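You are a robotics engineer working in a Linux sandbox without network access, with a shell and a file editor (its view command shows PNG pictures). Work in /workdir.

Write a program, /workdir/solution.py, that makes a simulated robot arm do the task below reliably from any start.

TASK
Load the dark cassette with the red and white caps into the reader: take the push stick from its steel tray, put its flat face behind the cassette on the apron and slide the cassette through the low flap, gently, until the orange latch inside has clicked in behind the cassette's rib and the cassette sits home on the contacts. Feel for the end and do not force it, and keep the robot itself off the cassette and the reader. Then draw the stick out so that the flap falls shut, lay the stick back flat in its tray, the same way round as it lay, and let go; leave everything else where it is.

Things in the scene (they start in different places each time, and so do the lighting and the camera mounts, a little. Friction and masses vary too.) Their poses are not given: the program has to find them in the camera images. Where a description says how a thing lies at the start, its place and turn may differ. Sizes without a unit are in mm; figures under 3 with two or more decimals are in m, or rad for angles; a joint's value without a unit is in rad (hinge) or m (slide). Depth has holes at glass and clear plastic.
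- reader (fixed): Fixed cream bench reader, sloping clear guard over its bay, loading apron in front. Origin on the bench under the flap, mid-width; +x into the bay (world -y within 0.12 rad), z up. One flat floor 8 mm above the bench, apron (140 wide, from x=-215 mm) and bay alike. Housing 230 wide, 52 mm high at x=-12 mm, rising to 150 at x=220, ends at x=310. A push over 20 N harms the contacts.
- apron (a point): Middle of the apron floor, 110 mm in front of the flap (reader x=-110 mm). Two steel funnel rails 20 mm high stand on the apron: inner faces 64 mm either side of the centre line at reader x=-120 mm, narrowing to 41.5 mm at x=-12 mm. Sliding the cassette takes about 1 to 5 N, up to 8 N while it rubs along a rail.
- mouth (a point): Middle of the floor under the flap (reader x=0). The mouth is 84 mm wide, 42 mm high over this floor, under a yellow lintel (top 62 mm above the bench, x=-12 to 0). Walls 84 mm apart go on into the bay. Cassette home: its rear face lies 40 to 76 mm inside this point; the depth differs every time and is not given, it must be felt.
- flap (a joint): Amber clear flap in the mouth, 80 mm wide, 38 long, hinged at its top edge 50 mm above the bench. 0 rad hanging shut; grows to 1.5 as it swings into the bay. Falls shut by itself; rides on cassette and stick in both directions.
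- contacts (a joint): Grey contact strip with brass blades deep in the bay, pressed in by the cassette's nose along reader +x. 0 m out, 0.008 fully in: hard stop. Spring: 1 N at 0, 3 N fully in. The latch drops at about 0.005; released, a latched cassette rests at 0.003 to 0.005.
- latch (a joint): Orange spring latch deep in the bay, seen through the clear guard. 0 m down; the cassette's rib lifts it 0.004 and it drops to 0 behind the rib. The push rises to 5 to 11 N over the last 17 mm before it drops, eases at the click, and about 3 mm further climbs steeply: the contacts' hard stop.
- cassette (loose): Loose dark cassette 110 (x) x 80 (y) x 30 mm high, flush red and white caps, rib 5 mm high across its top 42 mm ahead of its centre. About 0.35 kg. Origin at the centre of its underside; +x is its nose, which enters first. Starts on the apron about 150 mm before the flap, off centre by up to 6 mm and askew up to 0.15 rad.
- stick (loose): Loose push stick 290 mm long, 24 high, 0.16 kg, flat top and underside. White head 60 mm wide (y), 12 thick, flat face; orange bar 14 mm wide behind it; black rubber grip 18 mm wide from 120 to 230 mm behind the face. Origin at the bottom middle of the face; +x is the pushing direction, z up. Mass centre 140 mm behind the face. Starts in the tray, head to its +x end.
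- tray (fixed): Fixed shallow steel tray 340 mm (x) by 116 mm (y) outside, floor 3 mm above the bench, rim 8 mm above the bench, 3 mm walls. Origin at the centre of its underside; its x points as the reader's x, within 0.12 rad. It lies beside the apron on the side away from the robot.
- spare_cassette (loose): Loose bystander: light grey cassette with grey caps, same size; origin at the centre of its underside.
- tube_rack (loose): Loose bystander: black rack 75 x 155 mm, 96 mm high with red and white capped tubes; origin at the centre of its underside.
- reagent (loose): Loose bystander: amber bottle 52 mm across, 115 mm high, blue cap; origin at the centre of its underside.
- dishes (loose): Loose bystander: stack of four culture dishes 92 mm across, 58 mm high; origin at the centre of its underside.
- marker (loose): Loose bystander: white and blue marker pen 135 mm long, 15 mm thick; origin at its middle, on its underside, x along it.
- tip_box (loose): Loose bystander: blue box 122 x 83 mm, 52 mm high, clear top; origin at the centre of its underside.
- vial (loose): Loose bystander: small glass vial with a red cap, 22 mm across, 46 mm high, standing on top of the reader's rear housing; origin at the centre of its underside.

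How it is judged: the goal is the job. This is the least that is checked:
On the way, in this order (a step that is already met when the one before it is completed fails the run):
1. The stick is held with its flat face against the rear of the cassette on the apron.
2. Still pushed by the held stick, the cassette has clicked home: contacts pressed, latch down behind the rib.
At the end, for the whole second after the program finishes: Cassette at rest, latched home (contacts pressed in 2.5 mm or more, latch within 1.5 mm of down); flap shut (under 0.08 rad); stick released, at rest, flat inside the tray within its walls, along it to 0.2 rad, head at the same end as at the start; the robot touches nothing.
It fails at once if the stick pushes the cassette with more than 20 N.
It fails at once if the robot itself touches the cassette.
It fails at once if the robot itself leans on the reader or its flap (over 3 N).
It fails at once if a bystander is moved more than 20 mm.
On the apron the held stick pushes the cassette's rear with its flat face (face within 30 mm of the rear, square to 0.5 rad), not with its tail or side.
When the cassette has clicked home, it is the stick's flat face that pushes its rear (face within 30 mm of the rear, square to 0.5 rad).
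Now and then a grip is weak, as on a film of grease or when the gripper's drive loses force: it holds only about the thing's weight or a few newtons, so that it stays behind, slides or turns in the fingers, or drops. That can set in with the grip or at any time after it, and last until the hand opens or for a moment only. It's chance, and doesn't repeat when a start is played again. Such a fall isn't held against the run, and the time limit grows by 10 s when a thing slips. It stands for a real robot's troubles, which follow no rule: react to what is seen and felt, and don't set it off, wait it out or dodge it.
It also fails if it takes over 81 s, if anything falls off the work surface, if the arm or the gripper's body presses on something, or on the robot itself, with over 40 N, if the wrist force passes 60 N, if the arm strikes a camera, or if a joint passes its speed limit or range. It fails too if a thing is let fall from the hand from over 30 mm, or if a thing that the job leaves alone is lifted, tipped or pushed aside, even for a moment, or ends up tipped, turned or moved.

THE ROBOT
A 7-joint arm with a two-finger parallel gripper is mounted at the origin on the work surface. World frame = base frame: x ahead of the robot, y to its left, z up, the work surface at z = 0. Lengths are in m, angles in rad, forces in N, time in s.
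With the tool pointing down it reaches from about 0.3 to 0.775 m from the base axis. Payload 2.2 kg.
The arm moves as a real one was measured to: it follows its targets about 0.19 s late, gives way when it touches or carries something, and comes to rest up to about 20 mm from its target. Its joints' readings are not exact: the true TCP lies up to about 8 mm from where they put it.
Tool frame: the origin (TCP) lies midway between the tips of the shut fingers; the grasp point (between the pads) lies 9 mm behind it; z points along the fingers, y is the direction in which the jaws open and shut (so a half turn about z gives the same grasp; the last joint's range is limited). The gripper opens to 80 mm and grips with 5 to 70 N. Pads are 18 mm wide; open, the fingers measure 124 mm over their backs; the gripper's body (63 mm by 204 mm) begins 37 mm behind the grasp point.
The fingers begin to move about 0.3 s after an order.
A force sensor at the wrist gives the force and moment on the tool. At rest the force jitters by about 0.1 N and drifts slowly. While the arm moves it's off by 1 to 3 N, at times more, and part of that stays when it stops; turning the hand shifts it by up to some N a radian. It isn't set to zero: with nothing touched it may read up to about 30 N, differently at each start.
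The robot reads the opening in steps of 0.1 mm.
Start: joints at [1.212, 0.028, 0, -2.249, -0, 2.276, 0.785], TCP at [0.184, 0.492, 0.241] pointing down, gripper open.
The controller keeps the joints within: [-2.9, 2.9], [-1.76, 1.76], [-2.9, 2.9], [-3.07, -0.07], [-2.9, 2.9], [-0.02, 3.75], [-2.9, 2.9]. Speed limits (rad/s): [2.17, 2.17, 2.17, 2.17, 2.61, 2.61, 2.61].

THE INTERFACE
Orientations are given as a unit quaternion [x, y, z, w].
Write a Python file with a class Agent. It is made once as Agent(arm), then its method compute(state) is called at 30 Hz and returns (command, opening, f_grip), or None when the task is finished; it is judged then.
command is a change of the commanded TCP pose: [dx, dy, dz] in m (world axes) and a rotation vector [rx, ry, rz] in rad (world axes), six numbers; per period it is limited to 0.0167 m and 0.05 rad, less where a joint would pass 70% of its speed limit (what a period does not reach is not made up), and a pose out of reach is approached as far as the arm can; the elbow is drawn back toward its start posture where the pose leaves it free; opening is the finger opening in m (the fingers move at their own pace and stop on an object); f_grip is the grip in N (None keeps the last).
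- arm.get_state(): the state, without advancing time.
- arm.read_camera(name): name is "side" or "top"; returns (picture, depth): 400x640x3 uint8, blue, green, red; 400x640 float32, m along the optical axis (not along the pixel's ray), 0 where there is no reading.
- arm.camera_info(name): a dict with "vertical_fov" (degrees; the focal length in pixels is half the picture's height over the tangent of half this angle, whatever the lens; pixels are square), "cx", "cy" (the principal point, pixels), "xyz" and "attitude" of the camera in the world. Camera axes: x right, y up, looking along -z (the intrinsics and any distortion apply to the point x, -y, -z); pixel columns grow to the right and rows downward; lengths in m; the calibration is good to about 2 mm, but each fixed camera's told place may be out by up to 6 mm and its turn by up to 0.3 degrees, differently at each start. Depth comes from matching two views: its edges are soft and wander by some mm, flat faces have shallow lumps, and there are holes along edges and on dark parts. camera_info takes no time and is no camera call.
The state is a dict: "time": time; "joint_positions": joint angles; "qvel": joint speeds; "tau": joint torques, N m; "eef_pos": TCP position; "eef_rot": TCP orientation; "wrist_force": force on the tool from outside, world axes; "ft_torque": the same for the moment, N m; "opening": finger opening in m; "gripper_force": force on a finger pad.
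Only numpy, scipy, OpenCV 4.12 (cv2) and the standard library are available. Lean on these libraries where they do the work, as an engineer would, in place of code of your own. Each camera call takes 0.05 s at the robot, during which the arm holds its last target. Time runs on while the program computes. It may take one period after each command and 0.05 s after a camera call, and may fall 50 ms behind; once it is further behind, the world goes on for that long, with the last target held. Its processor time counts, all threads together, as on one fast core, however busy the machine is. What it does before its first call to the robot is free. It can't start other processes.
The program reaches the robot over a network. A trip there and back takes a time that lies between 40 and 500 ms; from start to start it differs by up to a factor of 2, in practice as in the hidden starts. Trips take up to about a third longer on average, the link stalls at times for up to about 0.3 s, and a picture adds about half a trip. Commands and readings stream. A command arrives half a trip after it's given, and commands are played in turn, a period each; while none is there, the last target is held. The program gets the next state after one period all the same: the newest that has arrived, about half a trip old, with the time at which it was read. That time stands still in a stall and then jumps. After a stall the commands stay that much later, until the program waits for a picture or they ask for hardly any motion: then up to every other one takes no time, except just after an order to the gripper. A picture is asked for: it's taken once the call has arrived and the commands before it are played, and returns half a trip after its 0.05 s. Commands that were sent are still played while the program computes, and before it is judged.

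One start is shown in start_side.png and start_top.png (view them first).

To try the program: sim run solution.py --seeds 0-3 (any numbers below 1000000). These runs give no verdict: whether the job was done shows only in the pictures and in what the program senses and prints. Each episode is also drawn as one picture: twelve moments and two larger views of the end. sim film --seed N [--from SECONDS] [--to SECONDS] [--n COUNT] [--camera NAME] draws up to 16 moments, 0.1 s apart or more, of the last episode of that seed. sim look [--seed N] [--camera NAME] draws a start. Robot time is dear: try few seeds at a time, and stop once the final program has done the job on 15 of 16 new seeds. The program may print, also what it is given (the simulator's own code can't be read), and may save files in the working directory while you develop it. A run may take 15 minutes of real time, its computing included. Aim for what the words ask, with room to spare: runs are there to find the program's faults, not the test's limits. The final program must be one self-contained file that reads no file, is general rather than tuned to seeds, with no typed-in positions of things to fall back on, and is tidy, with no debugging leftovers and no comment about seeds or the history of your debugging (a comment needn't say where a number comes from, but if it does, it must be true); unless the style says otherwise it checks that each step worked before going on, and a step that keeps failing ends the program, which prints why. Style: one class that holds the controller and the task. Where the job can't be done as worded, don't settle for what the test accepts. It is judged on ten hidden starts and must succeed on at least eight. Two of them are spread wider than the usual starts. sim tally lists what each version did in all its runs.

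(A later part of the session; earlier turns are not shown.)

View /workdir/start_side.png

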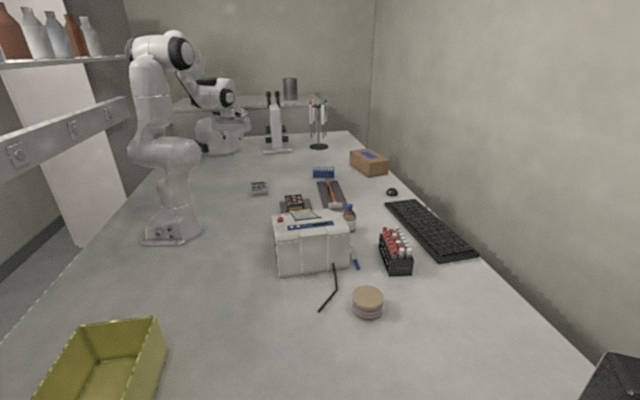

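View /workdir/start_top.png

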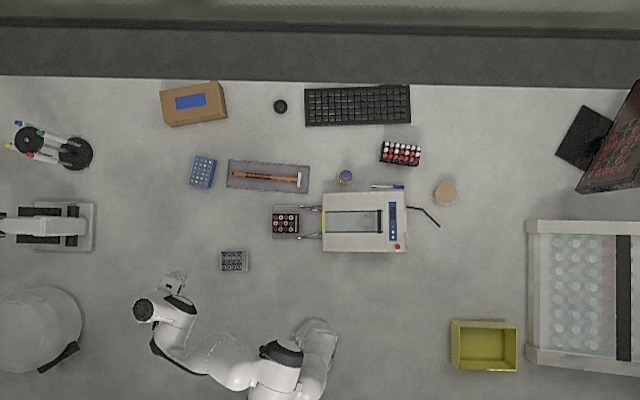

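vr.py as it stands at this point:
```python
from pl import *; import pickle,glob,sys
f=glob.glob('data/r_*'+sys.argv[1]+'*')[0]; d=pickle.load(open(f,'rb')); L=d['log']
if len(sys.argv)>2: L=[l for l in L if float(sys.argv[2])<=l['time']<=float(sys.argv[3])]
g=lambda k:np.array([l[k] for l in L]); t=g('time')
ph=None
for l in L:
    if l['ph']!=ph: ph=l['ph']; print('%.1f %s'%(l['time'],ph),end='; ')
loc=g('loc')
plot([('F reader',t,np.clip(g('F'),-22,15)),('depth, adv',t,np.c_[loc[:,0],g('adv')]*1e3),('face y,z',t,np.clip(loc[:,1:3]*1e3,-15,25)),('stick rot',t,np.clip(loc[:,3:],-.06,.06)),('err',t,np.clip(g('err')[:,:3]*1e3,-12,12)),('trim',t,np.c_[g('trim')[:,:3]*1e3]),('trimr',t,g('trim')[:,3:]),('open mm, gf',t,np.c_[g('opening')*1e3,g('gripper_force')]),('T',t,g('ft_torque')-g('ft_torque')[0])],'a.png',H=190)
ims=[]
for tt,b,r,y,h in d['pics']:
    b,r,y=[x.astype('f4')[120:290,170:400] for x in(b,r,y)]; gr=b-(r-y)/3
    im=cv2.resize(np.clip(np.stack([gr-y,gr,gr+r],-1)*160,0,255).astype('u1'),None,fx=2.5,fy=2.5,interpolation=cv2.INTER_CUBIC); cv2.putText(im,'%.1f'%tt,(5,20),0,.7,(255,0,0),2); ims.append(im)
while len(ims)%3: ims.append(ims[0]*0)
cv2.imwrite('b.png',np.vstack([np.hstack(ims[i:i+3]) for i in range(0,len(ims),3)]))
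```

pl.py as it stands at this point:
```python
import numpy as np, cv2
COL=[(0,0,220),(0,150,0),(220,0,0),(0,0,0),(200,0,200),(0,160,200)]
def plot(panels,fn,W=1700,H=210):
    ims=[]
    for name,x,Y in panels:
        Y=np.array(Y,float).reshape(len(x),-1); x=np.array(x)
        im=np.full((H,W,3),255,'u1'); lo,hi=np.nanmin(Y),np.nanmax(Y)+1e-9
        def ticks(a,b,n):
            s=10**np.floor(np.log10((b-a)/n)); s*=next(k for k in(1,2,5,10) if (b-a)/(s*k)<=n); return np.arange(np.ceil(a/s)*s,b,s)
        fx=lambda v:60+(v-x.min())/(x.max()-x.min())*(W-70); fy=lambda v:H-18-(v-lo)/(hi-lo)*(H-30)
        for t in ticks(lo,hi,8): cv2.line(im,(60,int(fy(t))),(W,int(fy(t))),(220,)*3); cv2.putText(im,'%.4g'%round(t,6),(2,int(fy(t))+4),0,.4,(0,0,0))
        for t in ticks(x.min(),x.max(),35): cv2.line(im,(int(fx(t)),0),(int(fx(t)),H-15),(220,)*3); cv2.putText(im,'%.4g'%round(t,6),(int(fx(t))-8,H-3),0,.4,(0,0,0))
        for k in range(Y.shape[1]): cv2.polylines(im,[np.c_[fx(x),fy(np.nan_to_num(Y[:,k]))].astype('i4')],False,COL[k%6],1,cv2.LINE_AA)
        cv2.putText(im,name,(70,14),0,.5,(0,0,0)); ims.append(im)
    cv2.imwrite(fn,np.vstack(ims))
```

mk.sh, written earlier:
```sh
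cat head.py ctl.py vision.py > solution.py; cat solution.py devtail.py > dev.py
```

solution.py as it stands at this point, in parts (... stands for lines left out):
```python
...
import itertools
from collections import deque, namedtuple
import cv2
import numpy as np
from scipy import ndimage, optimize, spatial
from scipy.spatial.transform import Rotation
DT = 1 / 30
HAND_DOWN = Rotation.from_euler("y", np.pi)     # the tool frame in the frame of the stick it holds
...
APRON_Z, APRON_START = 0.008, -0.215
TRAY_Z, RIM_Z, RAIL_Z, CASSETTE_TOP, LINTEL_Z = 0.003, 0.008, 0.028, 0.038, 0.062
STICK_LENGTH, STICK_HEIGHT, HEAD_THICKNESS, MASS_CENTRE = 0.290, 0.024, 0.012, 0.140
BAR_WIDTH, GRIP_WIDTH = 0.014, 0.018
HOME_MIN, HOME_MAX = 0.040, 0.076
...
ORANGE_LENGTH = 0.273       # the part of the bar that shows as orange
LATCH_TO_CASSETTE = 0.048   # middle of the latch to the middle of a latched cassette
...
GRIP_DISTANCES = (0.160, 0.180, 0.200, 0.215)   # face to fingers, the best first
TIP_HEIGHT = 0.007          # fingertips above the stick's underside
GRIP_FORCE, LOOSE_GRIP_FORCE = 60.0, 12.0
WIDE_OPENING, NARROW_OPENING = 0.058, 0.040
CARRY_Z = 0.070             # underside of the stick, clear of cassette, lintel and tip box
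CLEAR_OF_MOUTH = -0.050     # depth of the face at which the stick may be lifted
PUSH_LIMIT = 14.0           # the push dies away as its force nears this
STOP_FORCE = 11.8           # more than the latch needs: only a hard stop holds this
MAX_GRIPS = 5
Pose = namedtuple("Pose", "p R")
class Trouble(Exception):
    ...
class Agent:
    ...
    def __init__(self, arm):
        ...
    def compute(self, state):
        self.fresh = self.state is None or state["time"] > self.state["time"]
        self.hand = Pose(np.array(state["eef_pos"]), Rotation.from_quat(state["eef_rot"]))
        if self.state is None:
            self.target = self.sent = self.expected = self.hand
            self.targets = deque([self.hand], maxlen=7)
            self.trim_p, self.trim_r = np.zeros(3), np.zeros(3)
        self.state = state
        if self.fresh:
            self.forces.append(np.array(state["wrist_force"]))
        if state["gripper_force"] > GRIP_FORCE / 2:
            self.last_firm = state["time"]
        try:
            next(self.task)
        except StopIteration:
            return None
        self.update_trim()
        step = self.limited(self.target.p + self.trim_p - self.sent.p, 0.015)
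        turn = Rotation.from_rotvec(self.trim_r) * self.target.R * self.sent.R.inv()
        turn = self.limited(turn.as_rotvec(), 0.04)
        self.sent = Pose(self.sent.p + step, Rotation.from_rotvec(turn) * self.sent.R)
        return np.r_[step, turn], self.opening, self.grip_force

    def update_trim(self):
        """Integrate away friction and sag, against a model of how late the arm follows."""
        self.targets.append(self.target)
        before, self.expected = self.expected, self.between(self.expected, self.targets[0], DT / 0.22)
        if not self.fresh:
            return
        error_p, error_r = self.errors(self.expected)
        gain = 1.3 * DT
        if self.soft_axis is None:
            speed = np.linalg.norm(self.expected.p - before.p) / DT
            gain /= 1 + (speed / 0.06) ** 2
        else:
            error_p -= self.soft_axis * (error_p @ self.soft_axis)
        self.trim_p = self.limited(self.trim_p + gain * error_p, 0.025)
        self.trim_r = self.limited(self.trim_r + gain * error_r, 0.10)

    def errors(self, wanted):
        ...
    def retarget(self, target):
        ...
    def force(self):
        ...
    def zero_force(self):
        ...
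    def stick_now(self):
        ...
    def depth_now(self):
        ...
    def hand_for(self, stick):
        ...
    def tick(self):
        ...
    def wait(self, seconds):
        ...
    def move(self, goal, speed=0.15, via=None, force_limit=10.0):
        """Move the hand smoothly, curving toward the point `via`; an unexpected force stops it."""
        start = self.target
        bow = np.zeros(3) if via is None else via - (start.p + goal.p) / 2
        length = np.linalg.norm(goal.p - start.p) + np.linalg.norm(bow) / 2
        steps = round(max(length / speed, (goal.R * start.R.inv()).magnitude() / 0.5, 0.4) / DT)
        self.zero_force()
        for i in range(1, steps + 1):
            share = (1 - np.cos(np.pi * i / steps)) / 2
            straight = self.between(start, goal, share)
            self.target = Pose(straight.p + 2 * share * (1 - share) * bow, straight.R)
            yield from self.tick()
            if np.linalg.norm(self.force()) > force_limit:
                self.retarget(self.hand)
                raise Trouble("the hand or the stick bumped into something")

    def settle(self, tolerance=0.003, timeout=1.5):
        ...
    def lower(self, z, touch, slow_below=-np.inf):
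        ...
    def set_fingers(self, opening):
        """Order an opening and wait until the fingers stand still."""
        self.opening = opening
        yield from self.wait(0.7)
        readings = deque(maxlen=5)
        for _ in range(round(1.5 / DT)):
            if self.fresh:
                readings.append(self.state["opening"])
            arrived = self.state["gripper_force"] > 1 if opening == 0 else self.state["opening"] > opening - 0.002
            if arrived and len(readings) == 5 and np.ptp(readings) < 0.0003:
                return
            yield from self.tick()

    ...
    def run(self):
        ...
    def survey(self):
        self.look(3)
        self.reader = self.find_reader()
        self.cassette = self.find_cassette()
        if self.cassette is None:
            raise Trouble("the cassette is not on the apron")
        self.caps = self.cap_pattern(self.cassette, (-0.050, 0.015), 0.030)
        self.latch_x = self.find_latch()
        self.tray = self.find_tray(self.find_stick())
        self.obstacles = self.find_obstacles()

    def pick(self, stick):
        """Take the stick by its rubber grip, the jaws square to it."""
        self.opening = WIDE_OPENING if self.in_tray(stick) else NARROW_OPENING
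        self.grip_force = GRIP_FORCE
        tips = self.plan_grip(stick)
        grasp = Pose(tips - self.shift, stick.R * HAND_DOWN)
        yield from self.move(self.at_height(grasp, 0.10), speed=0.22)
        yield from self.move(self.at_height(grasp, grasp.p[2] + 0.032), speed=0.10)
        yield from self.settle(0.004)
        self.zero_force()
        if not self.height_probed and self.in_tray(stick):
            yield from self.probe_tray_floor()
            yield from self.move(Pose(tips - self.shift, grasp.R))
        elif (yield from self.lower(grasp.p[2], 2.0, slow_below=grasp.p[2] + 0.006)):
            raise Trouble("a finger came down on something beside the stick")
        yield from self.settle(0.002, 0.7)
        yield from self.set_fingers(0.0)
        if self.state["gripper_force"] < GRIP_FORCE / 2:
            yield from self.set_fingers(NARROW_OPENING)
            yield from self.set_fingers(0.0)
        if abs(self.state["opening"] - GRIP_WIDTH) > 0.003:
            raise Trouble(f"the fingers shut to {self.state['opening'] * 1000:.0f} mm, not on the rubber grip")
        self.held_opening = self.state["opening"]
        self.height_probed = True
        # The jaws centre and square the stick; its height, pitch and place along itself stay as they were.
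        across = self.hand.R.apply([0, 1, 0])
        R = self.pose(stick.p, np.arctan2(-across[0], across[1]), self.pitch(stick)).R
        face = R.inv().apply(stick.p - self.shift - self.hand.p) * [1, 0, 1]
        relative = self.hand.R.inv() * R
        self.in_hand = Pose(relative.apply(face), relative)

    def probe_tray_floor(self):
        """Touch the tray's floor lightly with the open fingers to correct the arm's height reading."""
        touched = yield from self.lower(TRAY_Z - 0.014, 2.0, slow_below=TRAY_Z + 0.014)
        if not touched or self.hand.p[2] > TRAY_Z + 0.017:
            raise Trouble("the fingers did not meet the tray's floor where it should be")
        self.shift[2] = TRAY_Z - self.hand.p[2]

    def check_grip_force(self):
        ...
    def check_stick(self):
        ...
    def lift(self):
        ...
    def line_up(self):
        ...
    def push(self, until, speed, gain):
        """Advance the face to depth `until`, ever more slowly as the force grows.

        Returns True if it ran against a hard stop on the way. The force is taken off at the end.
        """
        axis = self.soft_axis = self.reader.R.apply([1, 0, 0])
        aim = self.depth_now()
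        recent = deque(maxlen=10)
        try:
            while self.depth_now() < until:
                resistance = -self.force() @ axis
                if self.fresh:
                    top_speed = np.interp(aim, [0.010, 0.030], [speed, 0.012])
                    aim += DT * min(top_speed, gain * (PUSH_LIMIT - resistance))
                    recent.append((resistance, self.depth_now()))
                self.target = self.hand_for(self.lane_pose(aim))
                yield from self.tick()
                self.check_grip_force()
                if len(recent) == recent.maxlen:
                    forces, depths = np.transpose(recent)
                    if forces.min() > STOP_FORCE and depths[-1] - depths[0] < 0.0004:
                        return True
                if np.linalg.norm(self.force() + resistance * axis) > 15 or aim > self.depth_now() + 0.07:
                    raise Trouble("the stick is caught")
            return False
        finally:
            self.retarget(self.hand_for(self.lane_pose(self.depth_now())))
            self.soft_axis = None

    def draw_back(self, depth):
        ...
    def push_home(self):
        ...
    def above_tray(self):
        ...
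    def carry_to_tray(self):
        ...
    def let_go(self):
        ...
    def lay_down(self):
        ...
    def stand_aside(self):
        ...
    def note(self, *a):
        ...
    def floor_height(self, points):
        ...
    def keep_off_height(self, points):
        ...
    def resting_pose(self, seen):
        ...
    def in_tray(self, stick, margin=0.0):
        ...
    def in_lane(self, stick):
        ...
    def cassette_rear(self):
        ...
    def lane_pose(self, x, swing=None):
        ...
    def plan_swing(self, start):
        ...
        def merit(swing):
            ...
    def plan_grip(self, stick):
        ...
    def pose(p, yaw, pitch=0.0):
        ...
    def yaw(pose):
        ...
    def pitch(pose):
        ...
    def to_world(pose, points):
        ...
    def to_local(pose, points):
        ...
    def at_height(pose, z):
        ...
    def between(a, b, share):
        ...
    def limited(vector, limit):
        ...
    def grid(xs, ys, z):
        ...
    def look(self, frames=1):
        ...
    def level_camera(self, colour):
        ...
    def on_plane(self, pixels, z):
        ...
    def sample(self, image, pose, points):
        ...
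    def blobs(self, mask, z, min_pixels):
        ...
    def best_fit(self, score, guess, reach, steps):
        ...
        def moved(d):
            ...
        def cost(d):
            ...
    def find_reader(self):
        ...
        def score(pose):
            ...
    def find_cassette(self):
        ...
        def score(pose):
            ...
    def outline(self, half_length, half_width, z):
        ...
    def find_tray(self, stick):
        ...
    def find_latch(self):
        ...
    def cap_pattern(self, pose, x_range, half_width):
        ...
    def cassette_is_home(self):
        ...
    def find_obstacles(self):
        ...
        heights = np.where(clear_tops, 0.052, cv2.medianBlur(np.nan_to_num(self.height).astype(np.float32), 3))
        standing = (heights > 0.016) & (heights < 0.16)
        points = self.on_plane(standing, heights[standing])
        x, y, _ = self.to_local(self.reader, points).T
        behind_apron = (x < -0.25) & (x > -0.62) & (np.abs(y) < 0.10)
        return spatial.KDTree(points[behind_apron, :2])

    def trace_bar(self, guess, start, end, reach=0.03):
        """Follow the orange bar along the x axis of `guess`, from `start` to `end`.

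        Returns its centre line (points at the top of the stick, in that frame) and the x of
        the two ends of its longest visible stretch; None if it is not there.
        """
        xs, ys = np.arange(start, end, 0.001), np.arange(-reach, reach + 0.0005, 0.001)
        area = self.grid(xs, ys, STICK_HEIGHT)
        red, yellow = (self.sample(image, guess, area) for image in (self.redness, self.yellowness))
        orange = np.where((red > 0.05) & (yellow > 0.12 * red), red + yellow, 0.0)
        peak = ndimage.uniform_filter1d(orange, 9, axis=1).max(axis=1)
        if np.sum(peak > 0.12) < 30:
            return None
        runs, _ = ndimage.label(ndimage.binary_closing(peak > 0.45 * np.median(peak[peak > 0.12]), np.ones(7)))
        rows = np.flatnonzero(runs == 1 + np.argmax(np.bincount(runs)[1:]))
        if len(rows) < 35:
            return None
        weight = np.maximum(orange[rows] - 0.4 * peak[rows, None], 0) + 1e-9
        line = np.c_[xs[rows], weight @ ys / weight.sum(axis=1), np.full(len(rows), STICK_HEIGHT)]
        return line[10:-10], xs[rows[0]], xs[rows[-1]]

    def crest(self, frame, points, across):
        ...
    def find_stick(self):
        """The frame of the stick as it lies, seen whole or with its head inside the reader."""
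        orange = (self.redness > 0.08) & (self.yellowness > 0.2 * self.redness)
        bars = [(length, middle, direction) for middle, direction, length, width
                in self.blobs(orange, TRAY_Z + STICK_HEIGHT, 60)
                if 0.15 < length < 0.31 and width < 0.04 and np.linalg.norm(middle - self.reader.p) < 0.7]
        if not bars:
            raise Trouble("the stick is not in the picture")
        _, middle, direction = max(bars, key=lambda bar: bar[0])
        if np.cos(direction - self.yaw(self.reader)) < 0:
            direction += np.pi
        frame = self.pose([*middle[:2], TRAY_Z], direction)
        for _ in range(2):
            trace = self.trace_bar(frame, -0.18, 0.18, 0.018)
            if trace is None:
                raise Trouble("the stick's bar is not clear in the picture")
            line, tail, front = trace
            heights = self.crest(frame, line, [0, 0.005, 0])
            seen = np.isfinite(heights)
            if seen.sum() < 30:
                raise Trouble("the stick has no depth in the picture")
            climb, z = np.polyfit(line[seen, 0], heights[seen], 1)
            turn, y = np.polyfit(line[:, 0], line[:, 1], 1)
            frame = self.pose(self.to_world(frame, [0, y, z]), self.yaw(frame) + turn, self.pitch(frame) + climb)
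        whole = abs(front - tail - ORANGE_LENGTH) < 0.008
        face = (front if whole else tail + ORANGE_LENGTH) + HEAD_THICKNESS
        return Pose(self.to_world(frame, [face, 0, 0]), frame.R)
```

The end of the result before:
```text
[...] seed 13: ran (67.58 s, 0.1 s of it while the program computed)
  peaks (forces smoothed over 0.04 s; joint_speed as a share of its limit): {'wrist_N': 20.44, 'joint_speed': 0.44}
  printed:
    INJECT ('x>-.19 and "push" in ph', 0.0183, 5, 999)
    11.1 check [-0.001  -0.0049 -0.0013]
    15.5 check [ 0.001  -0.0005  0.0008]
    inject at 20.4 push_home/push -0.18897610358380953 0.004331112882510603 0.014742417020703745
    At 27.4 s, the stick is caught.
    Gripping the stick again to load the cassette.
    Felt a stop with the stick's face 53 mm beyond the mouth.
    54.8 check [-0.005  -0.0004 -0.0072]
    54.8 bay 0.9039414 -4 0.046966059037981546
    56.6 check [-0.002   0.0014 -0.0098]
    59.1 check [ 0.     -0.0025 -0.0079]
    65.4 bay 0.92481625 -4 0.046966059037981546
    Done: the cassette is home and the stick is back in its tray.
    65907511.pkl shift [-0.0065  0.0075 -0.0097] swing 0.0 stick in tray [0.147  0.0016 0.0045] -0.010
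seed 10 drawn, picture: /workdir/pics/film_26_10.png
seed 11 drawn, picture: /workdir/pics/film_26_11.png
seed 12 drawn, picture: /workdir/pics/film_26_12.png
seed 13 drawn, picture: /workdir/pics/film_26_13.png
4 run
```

```bash
cd /workdir; f=$(ls -t data/ | grep r_ | head -4 | grep -v -e 65569263 -e 65647031 -e 65907511 | cut -c3-10); echo $f; python3 vr.py $f; cp b.png c.png; python3 vr.py 65907511 16 45; sed -i 's/^cv2.imwrite..b.png.*/&/' vr.py
```

View /workdir/c.png

View /workdir/a.png

View /workdir/b.png

```text
65679112
0.0 pick/move; 3.8 pick/settle; 4.8 pick/probe_tray_floor; 6.4 pick/move; 6.8 pick/settle; 8.0 pick/set_fingers; 9.2 line_up/lift; 11.2 line_up/move; 13.2 line_up/settle; 14.2 line_up/check_stick; 14.8 line_up/move; 15.2 line_up/lower; 17.1 line_up/move; 17.5 line_up/settle; 18.0 push_home/push; 31.6 push_home/draw_back; 34.8 push_home/check_stick; 35.4 let_go/wait; 35.9 let_go/lay_down; 37.2 let_go/set_fingers; 38.3 stand_aside/move; 40.1 stand_aside/wait; 40.5 ; 16.0 line_up/lower; 17.9 line_up/move; 18.3 line_up/settle; 18.8 push_home/push; 27.4 let_go/wait; 27.9 let_go/lay_down; 30.4 let_go/set_fingers; 31.4 stand_aside/move; 33.2 stand_aside/wait; 33.6 pick/move; 35.8 pick/settle; 36.9 pick/lower; 38.6 pick/settle; 39.1 pick/set_fingers; 40.1 line_up/move; 40.5 line_up/settle; 42.5 push_home/push;
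```

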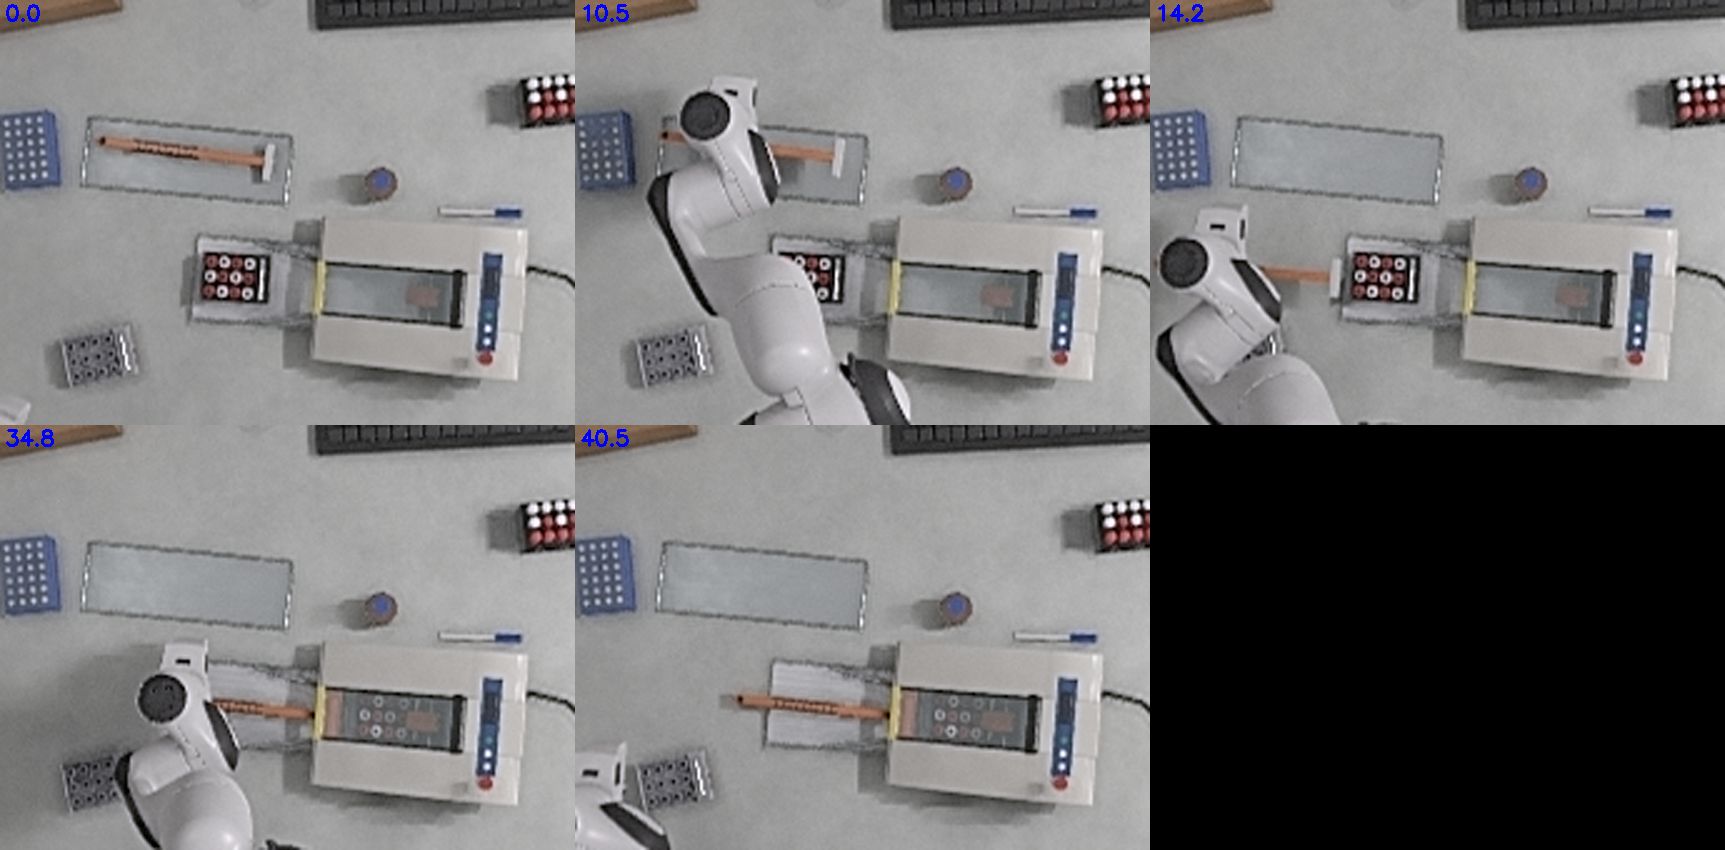

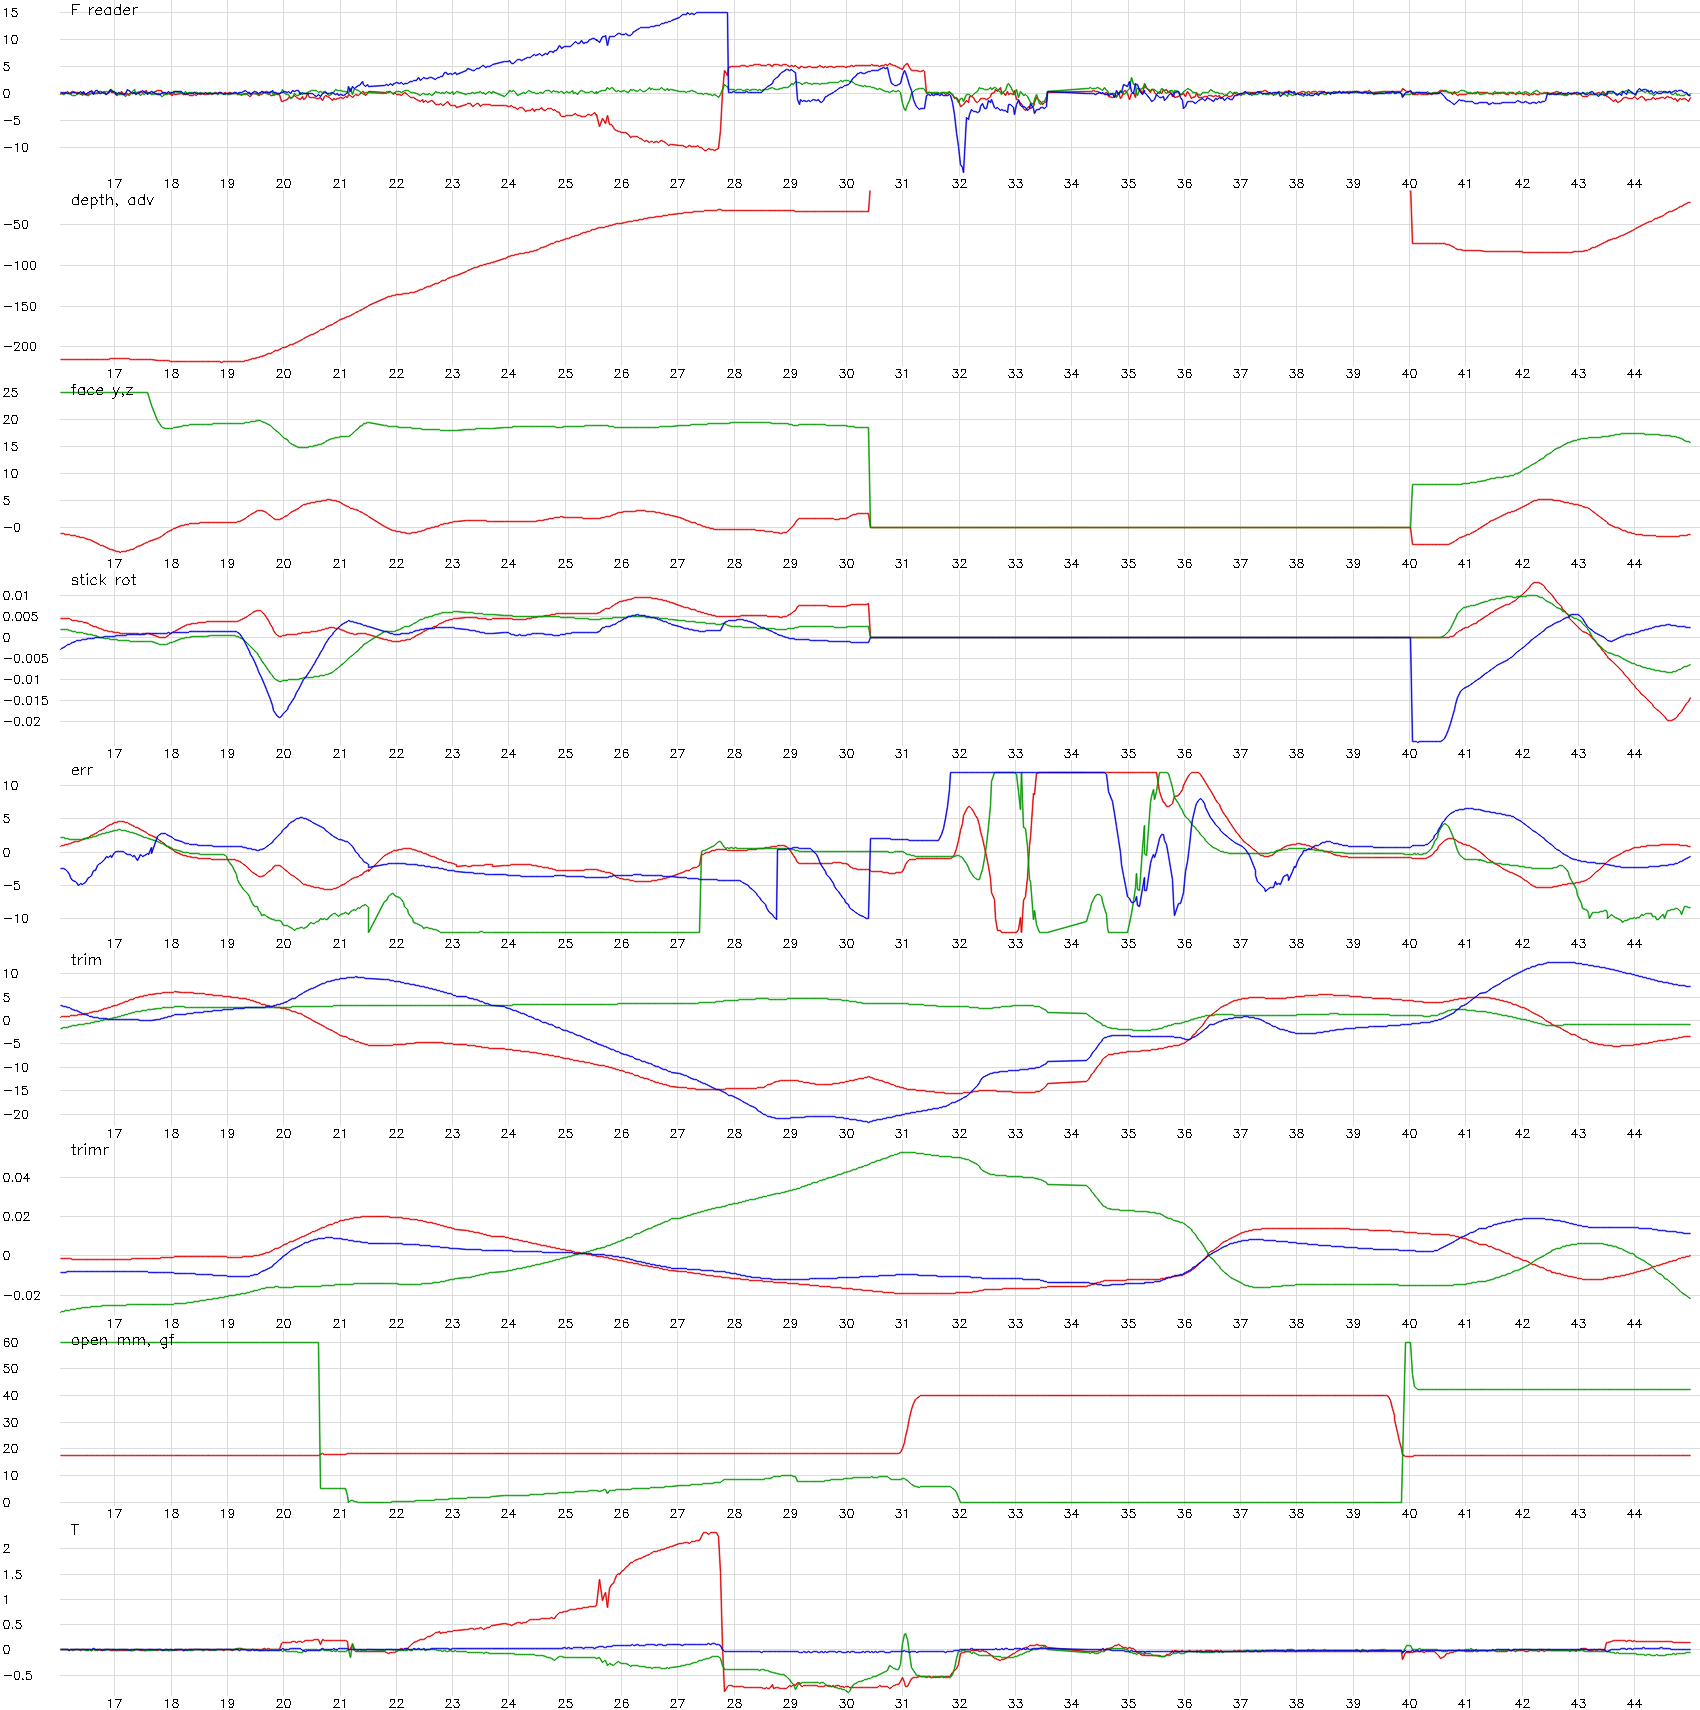

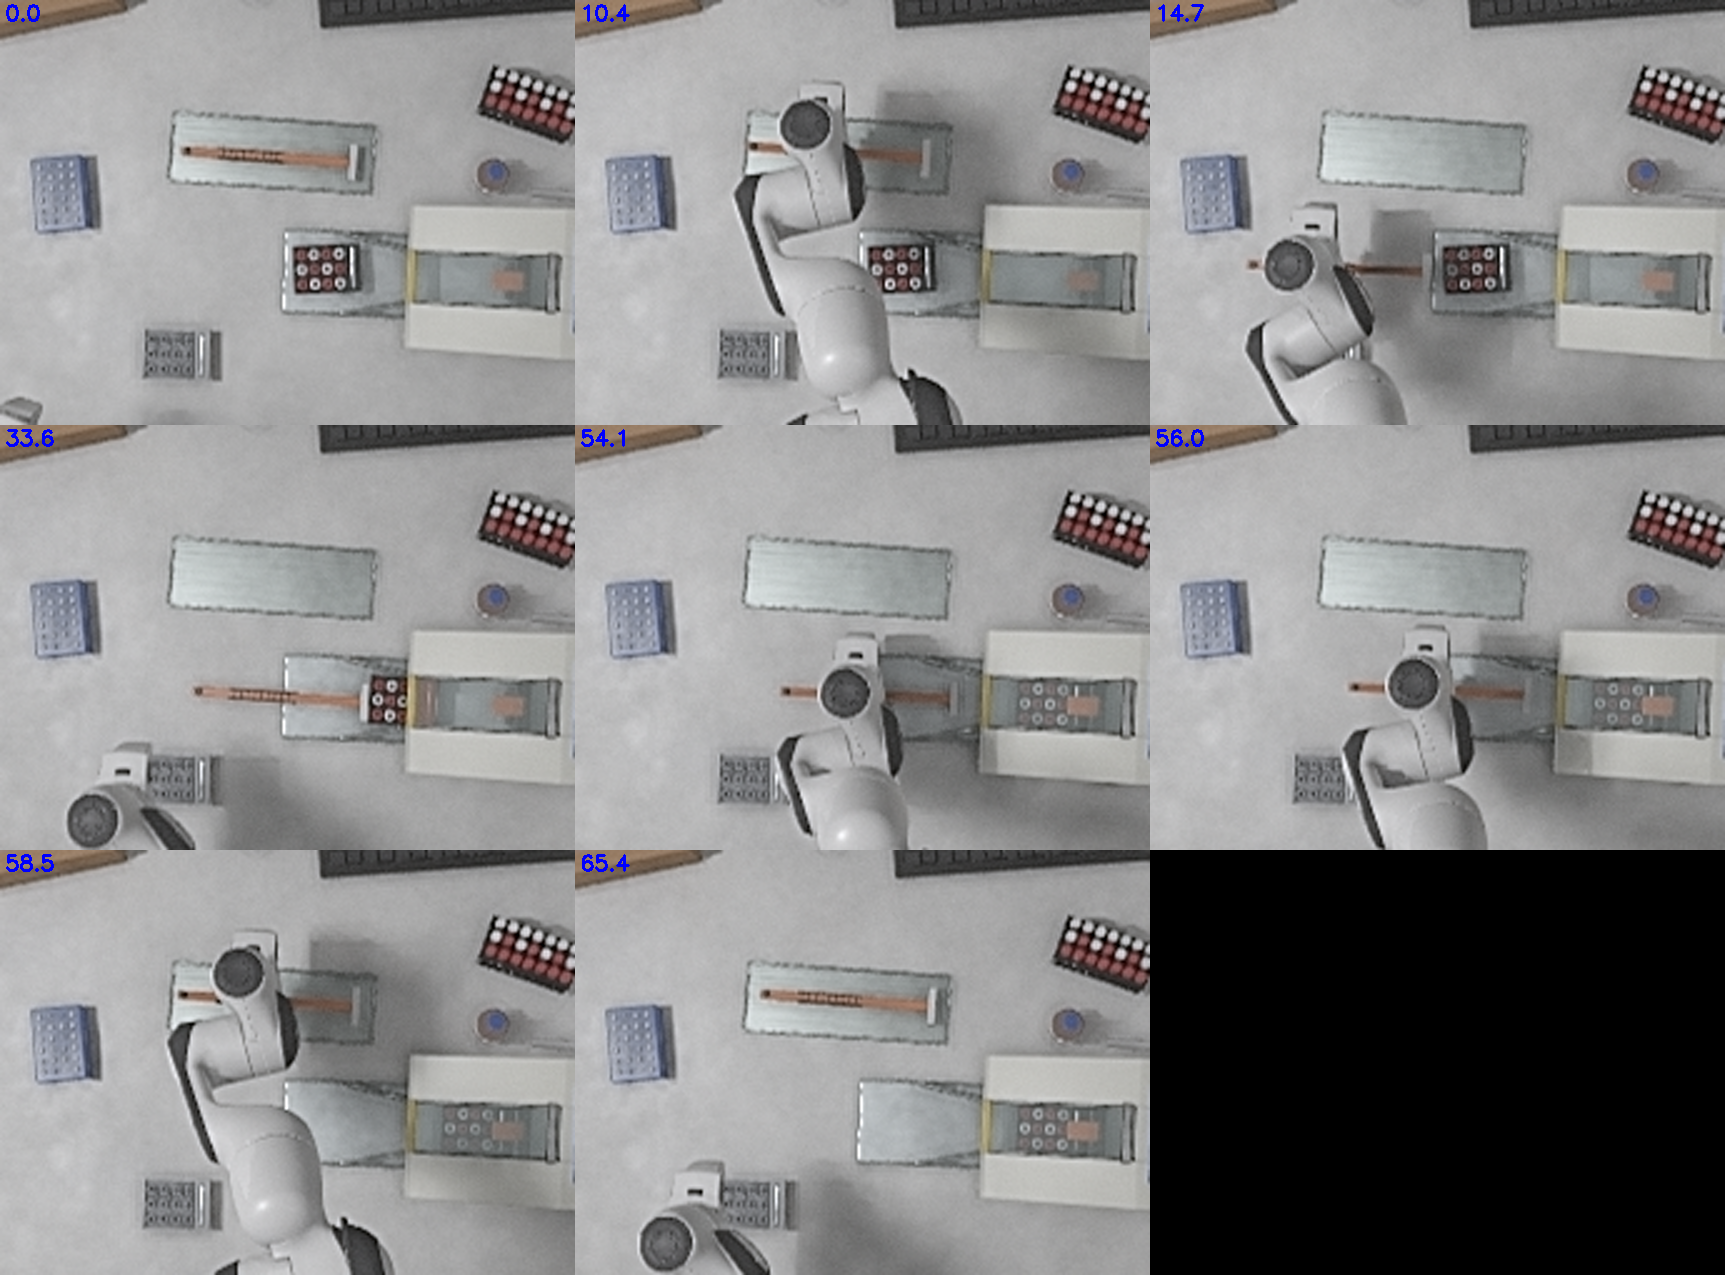

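```bash
cd /workdir; cat > vp.py <<'E'
from pl import *; import pickle,glob,sys
P=[]
for k in ['65907511','83909842','65569263']:
    L=pickle.load(open(glob.glob('data/r_*'+k+'*')[0],'rb'))['log']
    A=[l for l in L if 4.5<l['time']<10.2]; g=lambda k:np.array([l[k] for l in A])
    P+=[(k+' F, z',g('time'),np.c_[g('wrist_force')-g('wrist_force')[:10].mean(0),np.minimum(g('eef_pos')[:,2]*1e3,20)])]
L=pickle.load(open(glob.glob('data/r_*65907511*')[0],'rb'))['log'];A=[l for l in L if 39<l['time']]
P+=[('gf/5 open F',g('time'),np.c_[g('gripper_force')/5,np.minimum(g('opening')*1e3,20),g('F')]),('depth',g('time'),g('loc')[:,0]),('z',g('time'),g('eef_pos')[:,2].clip(0,.03))]
plot(P,'a.png',H=240)
for f in sorted(glob.glob('data/r_*')):
    L=pickle.load(open(f,'rb'))['log']; a=np.array([(l['gripper_force'],l['opening']*1e3) for l in L if np.isfinite(l['loc'][0])]); print(f,np.percentile(a[:,0],[5,50]).round(1),np.percentile(a[:,1],[5,50]).round(1))
E
python3 vp.py
```

View /workdir/a.png

```text
data/r_1799221597278.pkl [49.8 49.9] [17.5 17.5]
data/r_1799221597280.pkl [49.9 49.9] [17.5 17.5]
data/r_1799221799836.pkl [49.9 49.9] [17.5 17.5]
data/r_1799221799837.pkl [50. 50.] [17.5 17.5]
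data/r_65569263.pkl [60. 60.] [17.5 17.5]
data/r_65647031.pkl [57.2 60. ] [17.5 17.5]
data/r_65679112.pkl [ 0.2 59.9] [17.5 17.5]
data/r_65907511.pkl [ 1.3 60. ] [17.  17.3]
data/r_82746316.pkl [49.9 50. ] [17.5 17.5]
data/r_83531360.pkl [ 0. 50.] [17.5 17.5]
data/r_83792677.pkl [ 0.  49.9] [17.5 17.5]
data/r_83909842.pkl [49.9 49.9] [17.5 17.5]
```

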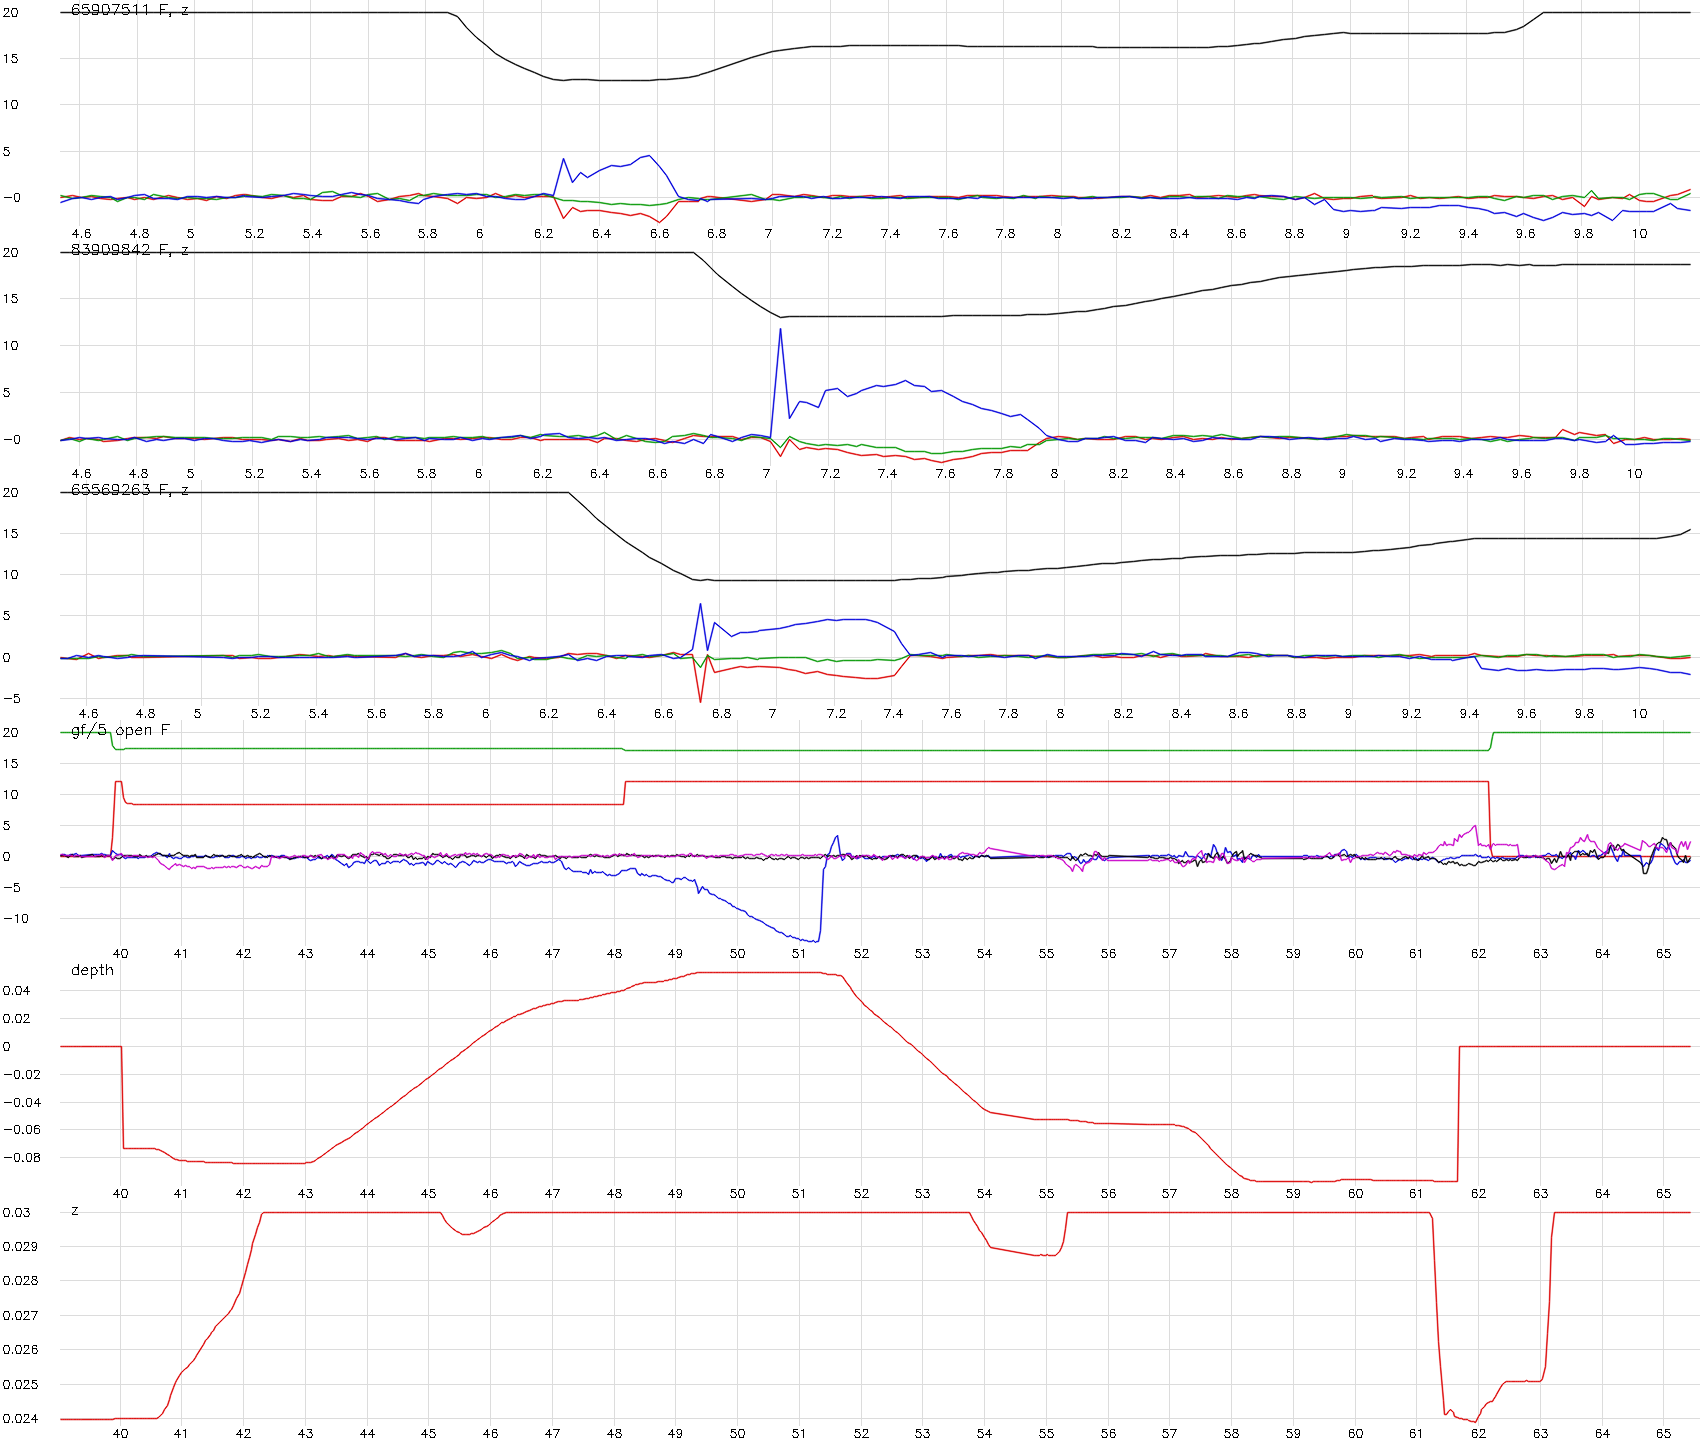

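```bash
cd /workdir; python3 - <<'E'
def rep(s,a,b):
    assert s.count(a)==1,a
    return s.replace(a,b)
s=open('vision.py').read()
s=rep(s,'''    def trace_bar(''','''    def find_housing(self):
        """The pixels that show the reader's housing, whose flap and latch look like the stick."""
        everywhere = np.ones(self.depth.shape, bool)
        x, y, _ = self.to_local(self.reader, self.on_plane(everywhere, LINTEL_Z)).T
        return ((x > -0.014) & (x < 0.31) & (np.abs(y) < 0.06)).reshape(self.depth.shape)

    def orangeness(self):
        orange = (self.redness > 0.05) & (self.yellowness > 0.15 * self.redness) & ~self.housing
        return np.where(orange, self.redness + self.yellowness, 0.0)

    def trace_bar(''')
s=rep(s,'''        area = self.grid(xs, ys, STICK_HEIGHT)
        red, yellow = (self.sample(image, guess, area) for image in (self.redness, self.yellowness))
        orange = np.where((red > 0.05) & (yellow > 0.12 * red), red + yellow, 0.0)
''','''        orange = self.sample(self.orangeness(), guess, self.grid(xs, ys, STICK_HEIGHT))
''')
s=rep(s,'''        orange = (self.redness > 0.08) & (self.yellowness > 0.2 * self.redness)
''','')
s=rep(s,"self.blobs(orange, TRAY_Z","self.blobs(self.orangeness() > 0.12, TRAY_Z")
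open('vision.py','w').write(s)
c=open('ctl.py').read()
c=rep(c,"        self.latch_x =","        self.housing = self.find_housing()\n        self.latch_x =")
c=c.replace("GRIP_FORCE / 2","0.8 * GRIP_FORCE")
c=rep(c,'''        self.trim_p = self.limited(''','''        force = self.force()
        error_p[(force * error_p < 0) & (np.abs(force) > 3)] = 0    # never wind up against a contact
        self.trim_p = self.limited(''')
c=rep(c,'''        if self.fresh:
            self.forces.append(np.array(state["wrist_force"]))
''','''        if self.fresh:
            self.forces.append(np.array(state["wrist_force"]))
''')
c=rep(c,'''                if np.linalg.norm(self.force() + resistance * axis) > 15 or aim > self.depth_now() + 0.07:
                    raise Trouble("the stick is caught")''','''                _, sideways, upward = np.abs(self.reader.R.inv().apply(self.force()))
                if sideways > 12 or upward > 3.5 + 0.2 * resistance or aim > self.depth_now() + 0.07:
                    raise Trouble("the stick does not run freely")''')
c=rep(c,'''        self.zero_force()
        touched = yield from self.lower(z - 0.002''','''        if self.force()[2] < 2.5:
            self.zero_force()
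        touched = yield from self.lower(z - 0.002''')
c=rep(c,'''        touched = yield from self.lower(TRAY_Z - 0.014, 2.0, slow_below=TRAY_Z + 0.014)
        if not touched or self.hand.p[2] > TRAY_Z + 0.017:
            raise Trouble("the fingers did not meet the tray's floor where it should be")
''','''        if (yield from self.lower(TRAY_Z + 0.017, 2.0)):
            raise Trouble("a finger came down on the stick")
        self.opening = NARROW_OPENING    # clear of the rim
        if not (yield from self.lower(TRAY_Z - 0.014, 2.0, slow_below=np.inf)):
            raise Trouble("the fingers did not meet the tray's floor")
''')
open('ctl.py','w').write(c)
E
cat > tv3.py <<'E'
import pickle,glob
exec(open('solution.py').read())
np.set_printoptions(precision=1,suppress=True)
for f in sorted(glob.glob('data/r_*')):
    d=pickle.load(open(f,'rb')); a=Agent(None); a.cam_p,a.cam_R,a.focal,a.centre=d['cam']
    a.reader,a.tray=[Pose(d[k][0],Rotation.from_quat(d[k][1])) for k in('reader','tray')]
    v,u=np.mgrid[:400,:640]; a.rays=np.stack([u-a.centre[0],a.centre[1]-v,0*u-a.focal],-1)/a.focal@a.cam_R.T; a.depth=u; a.housing=a.find_housing()
    for t,*ims in d['pics']:
        l=[l for l in d['log'] if l['time']>t+.01][:1]
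        if l and not np.isnan(l[0]['loc'][0]): continue
        a.bright,a.redness,a.yellowness,a.height=[i.astype('f4') for i in ims]
        k=a.find_stick(); r,ok=a.resting_pose(k); ends=[[-.03,0,0],[-.26,0,0]]
        fr=a.tray if a.in_tray(r) else a.reader; tr=a.trace_bar(k,-.32,.02)
        print(f[-8:],'%.0f'%t,ok,a.in_tray(r),a.in_lane(r),a.to_local(fr,r.p)*1e3,(a.to_world(k,ends)-a.to_world(r,ends))[:,2]*1e3,'%.0f'%((tr[2]-tr[1])*1e3))
E
sh mk.sh; python3 tv3.py
```

```text
7278.pkl 0 True True False [147.    0.9   3. ] [-2.8 -0.5] 272
7278.pkl 46 True True False [145.3   0.6   3. ] [-1.7  0.1] 271
7280.pkl 0 True True False [133.6  -2.2   3. ] [ 0.3 -0.1] 275
7280.pkl 43 True True False [146.1   1.8   3. ] [-2.  1.] 274
9836.pkl 0 True True False [151.8   8.    3. ] [-0.8  0. ] 272
9836.pkl 15 True True False [152.4   5.    3. ] [0.8 0.3] 274
9836.pkl 60 True True False [145.7   2.9   3. ] [0.9 0.4] 273
9837.pkl 0 True True False [137.3  -0.2   3. ] [-0.6 -2.5] 271
9837.pkl 47 True True False [145.4   0.5   3. ] [ 0.1 -2.3] 270
9263.pkl 0 True True False [131.1   4.5   3. ] [-1.7  0.5] 266
9263.pkl 48 True True False [143.9   1.4   3. ] [-1.9  1.7] 267
7031.pkl 0 True True False [145.3   0.3   3. ] [-0.2 -0.6] 272
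7031.pkl 44 True True False [145.1  -2.4   3. ] [-0.6  2.4] 272
9112.pkl 0 True True False [140.5   9.3   3. ] [-0.9 -0.9] 272
9112.pkl 41 True False True [16.3 -4.2  8. ] [-0.6 -1.7] 254
7511.pkl 0 True True False [140.8  -8.6   3. ] [ 0.3 -2.6] 273
7511.pkl 34 True False True [-74.3  -4.1   8. ] [ 4.8 -6.4] 275
7511.pkl 65 True True False [147.4   1.6   3. ] [ 0.9 -3.5] 275
6316.pkl 0 True True False [151.2   5.6   3. ] [-2.2  1.7] 273
6316.pkl 18 True False False [-219.   -20.1    0. ] [-0.3 -0.6] 273
6316.pkl 54 True True False [144.3   2.3   3. ] [-2.1  2.9] 272
1360.pkl 0 True True False [133.3   3.7   3. ] [-1.2 -1.5] 269
1360.pkl 38 True False True [-48.6  -2.1   8. ] [0.8 0.9] 274
1360.pkl 72 True True False [144.7   2.8   3. ] [-1.1 -1.5] 271
2677.pkl 0 True True False [135.1   2.3   3. ] [-2.7  0. ] 271
2677.pkl 21 True False True [-226.8    2.1    0. ] [ 0.6 -0.1] 273
2677.pkl 32 True False True [-230.1    6.5    0. ] [-0.4 -0.8] 273
2677.pkl 60 True False True [32.7 -1.6  8. ] [ 0.6 -2. ] 239
9842.pkl 0 True True False [131.9  -5.7   3. ] [-2.1  1.2] 276
9842.pkl 19 True True False [131.7 -11.4   3. ] [-2.4 -0.6] 278
9842.pkl 63 True False False [-97.  191.3   3. ] [0.  0.7] 275
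```

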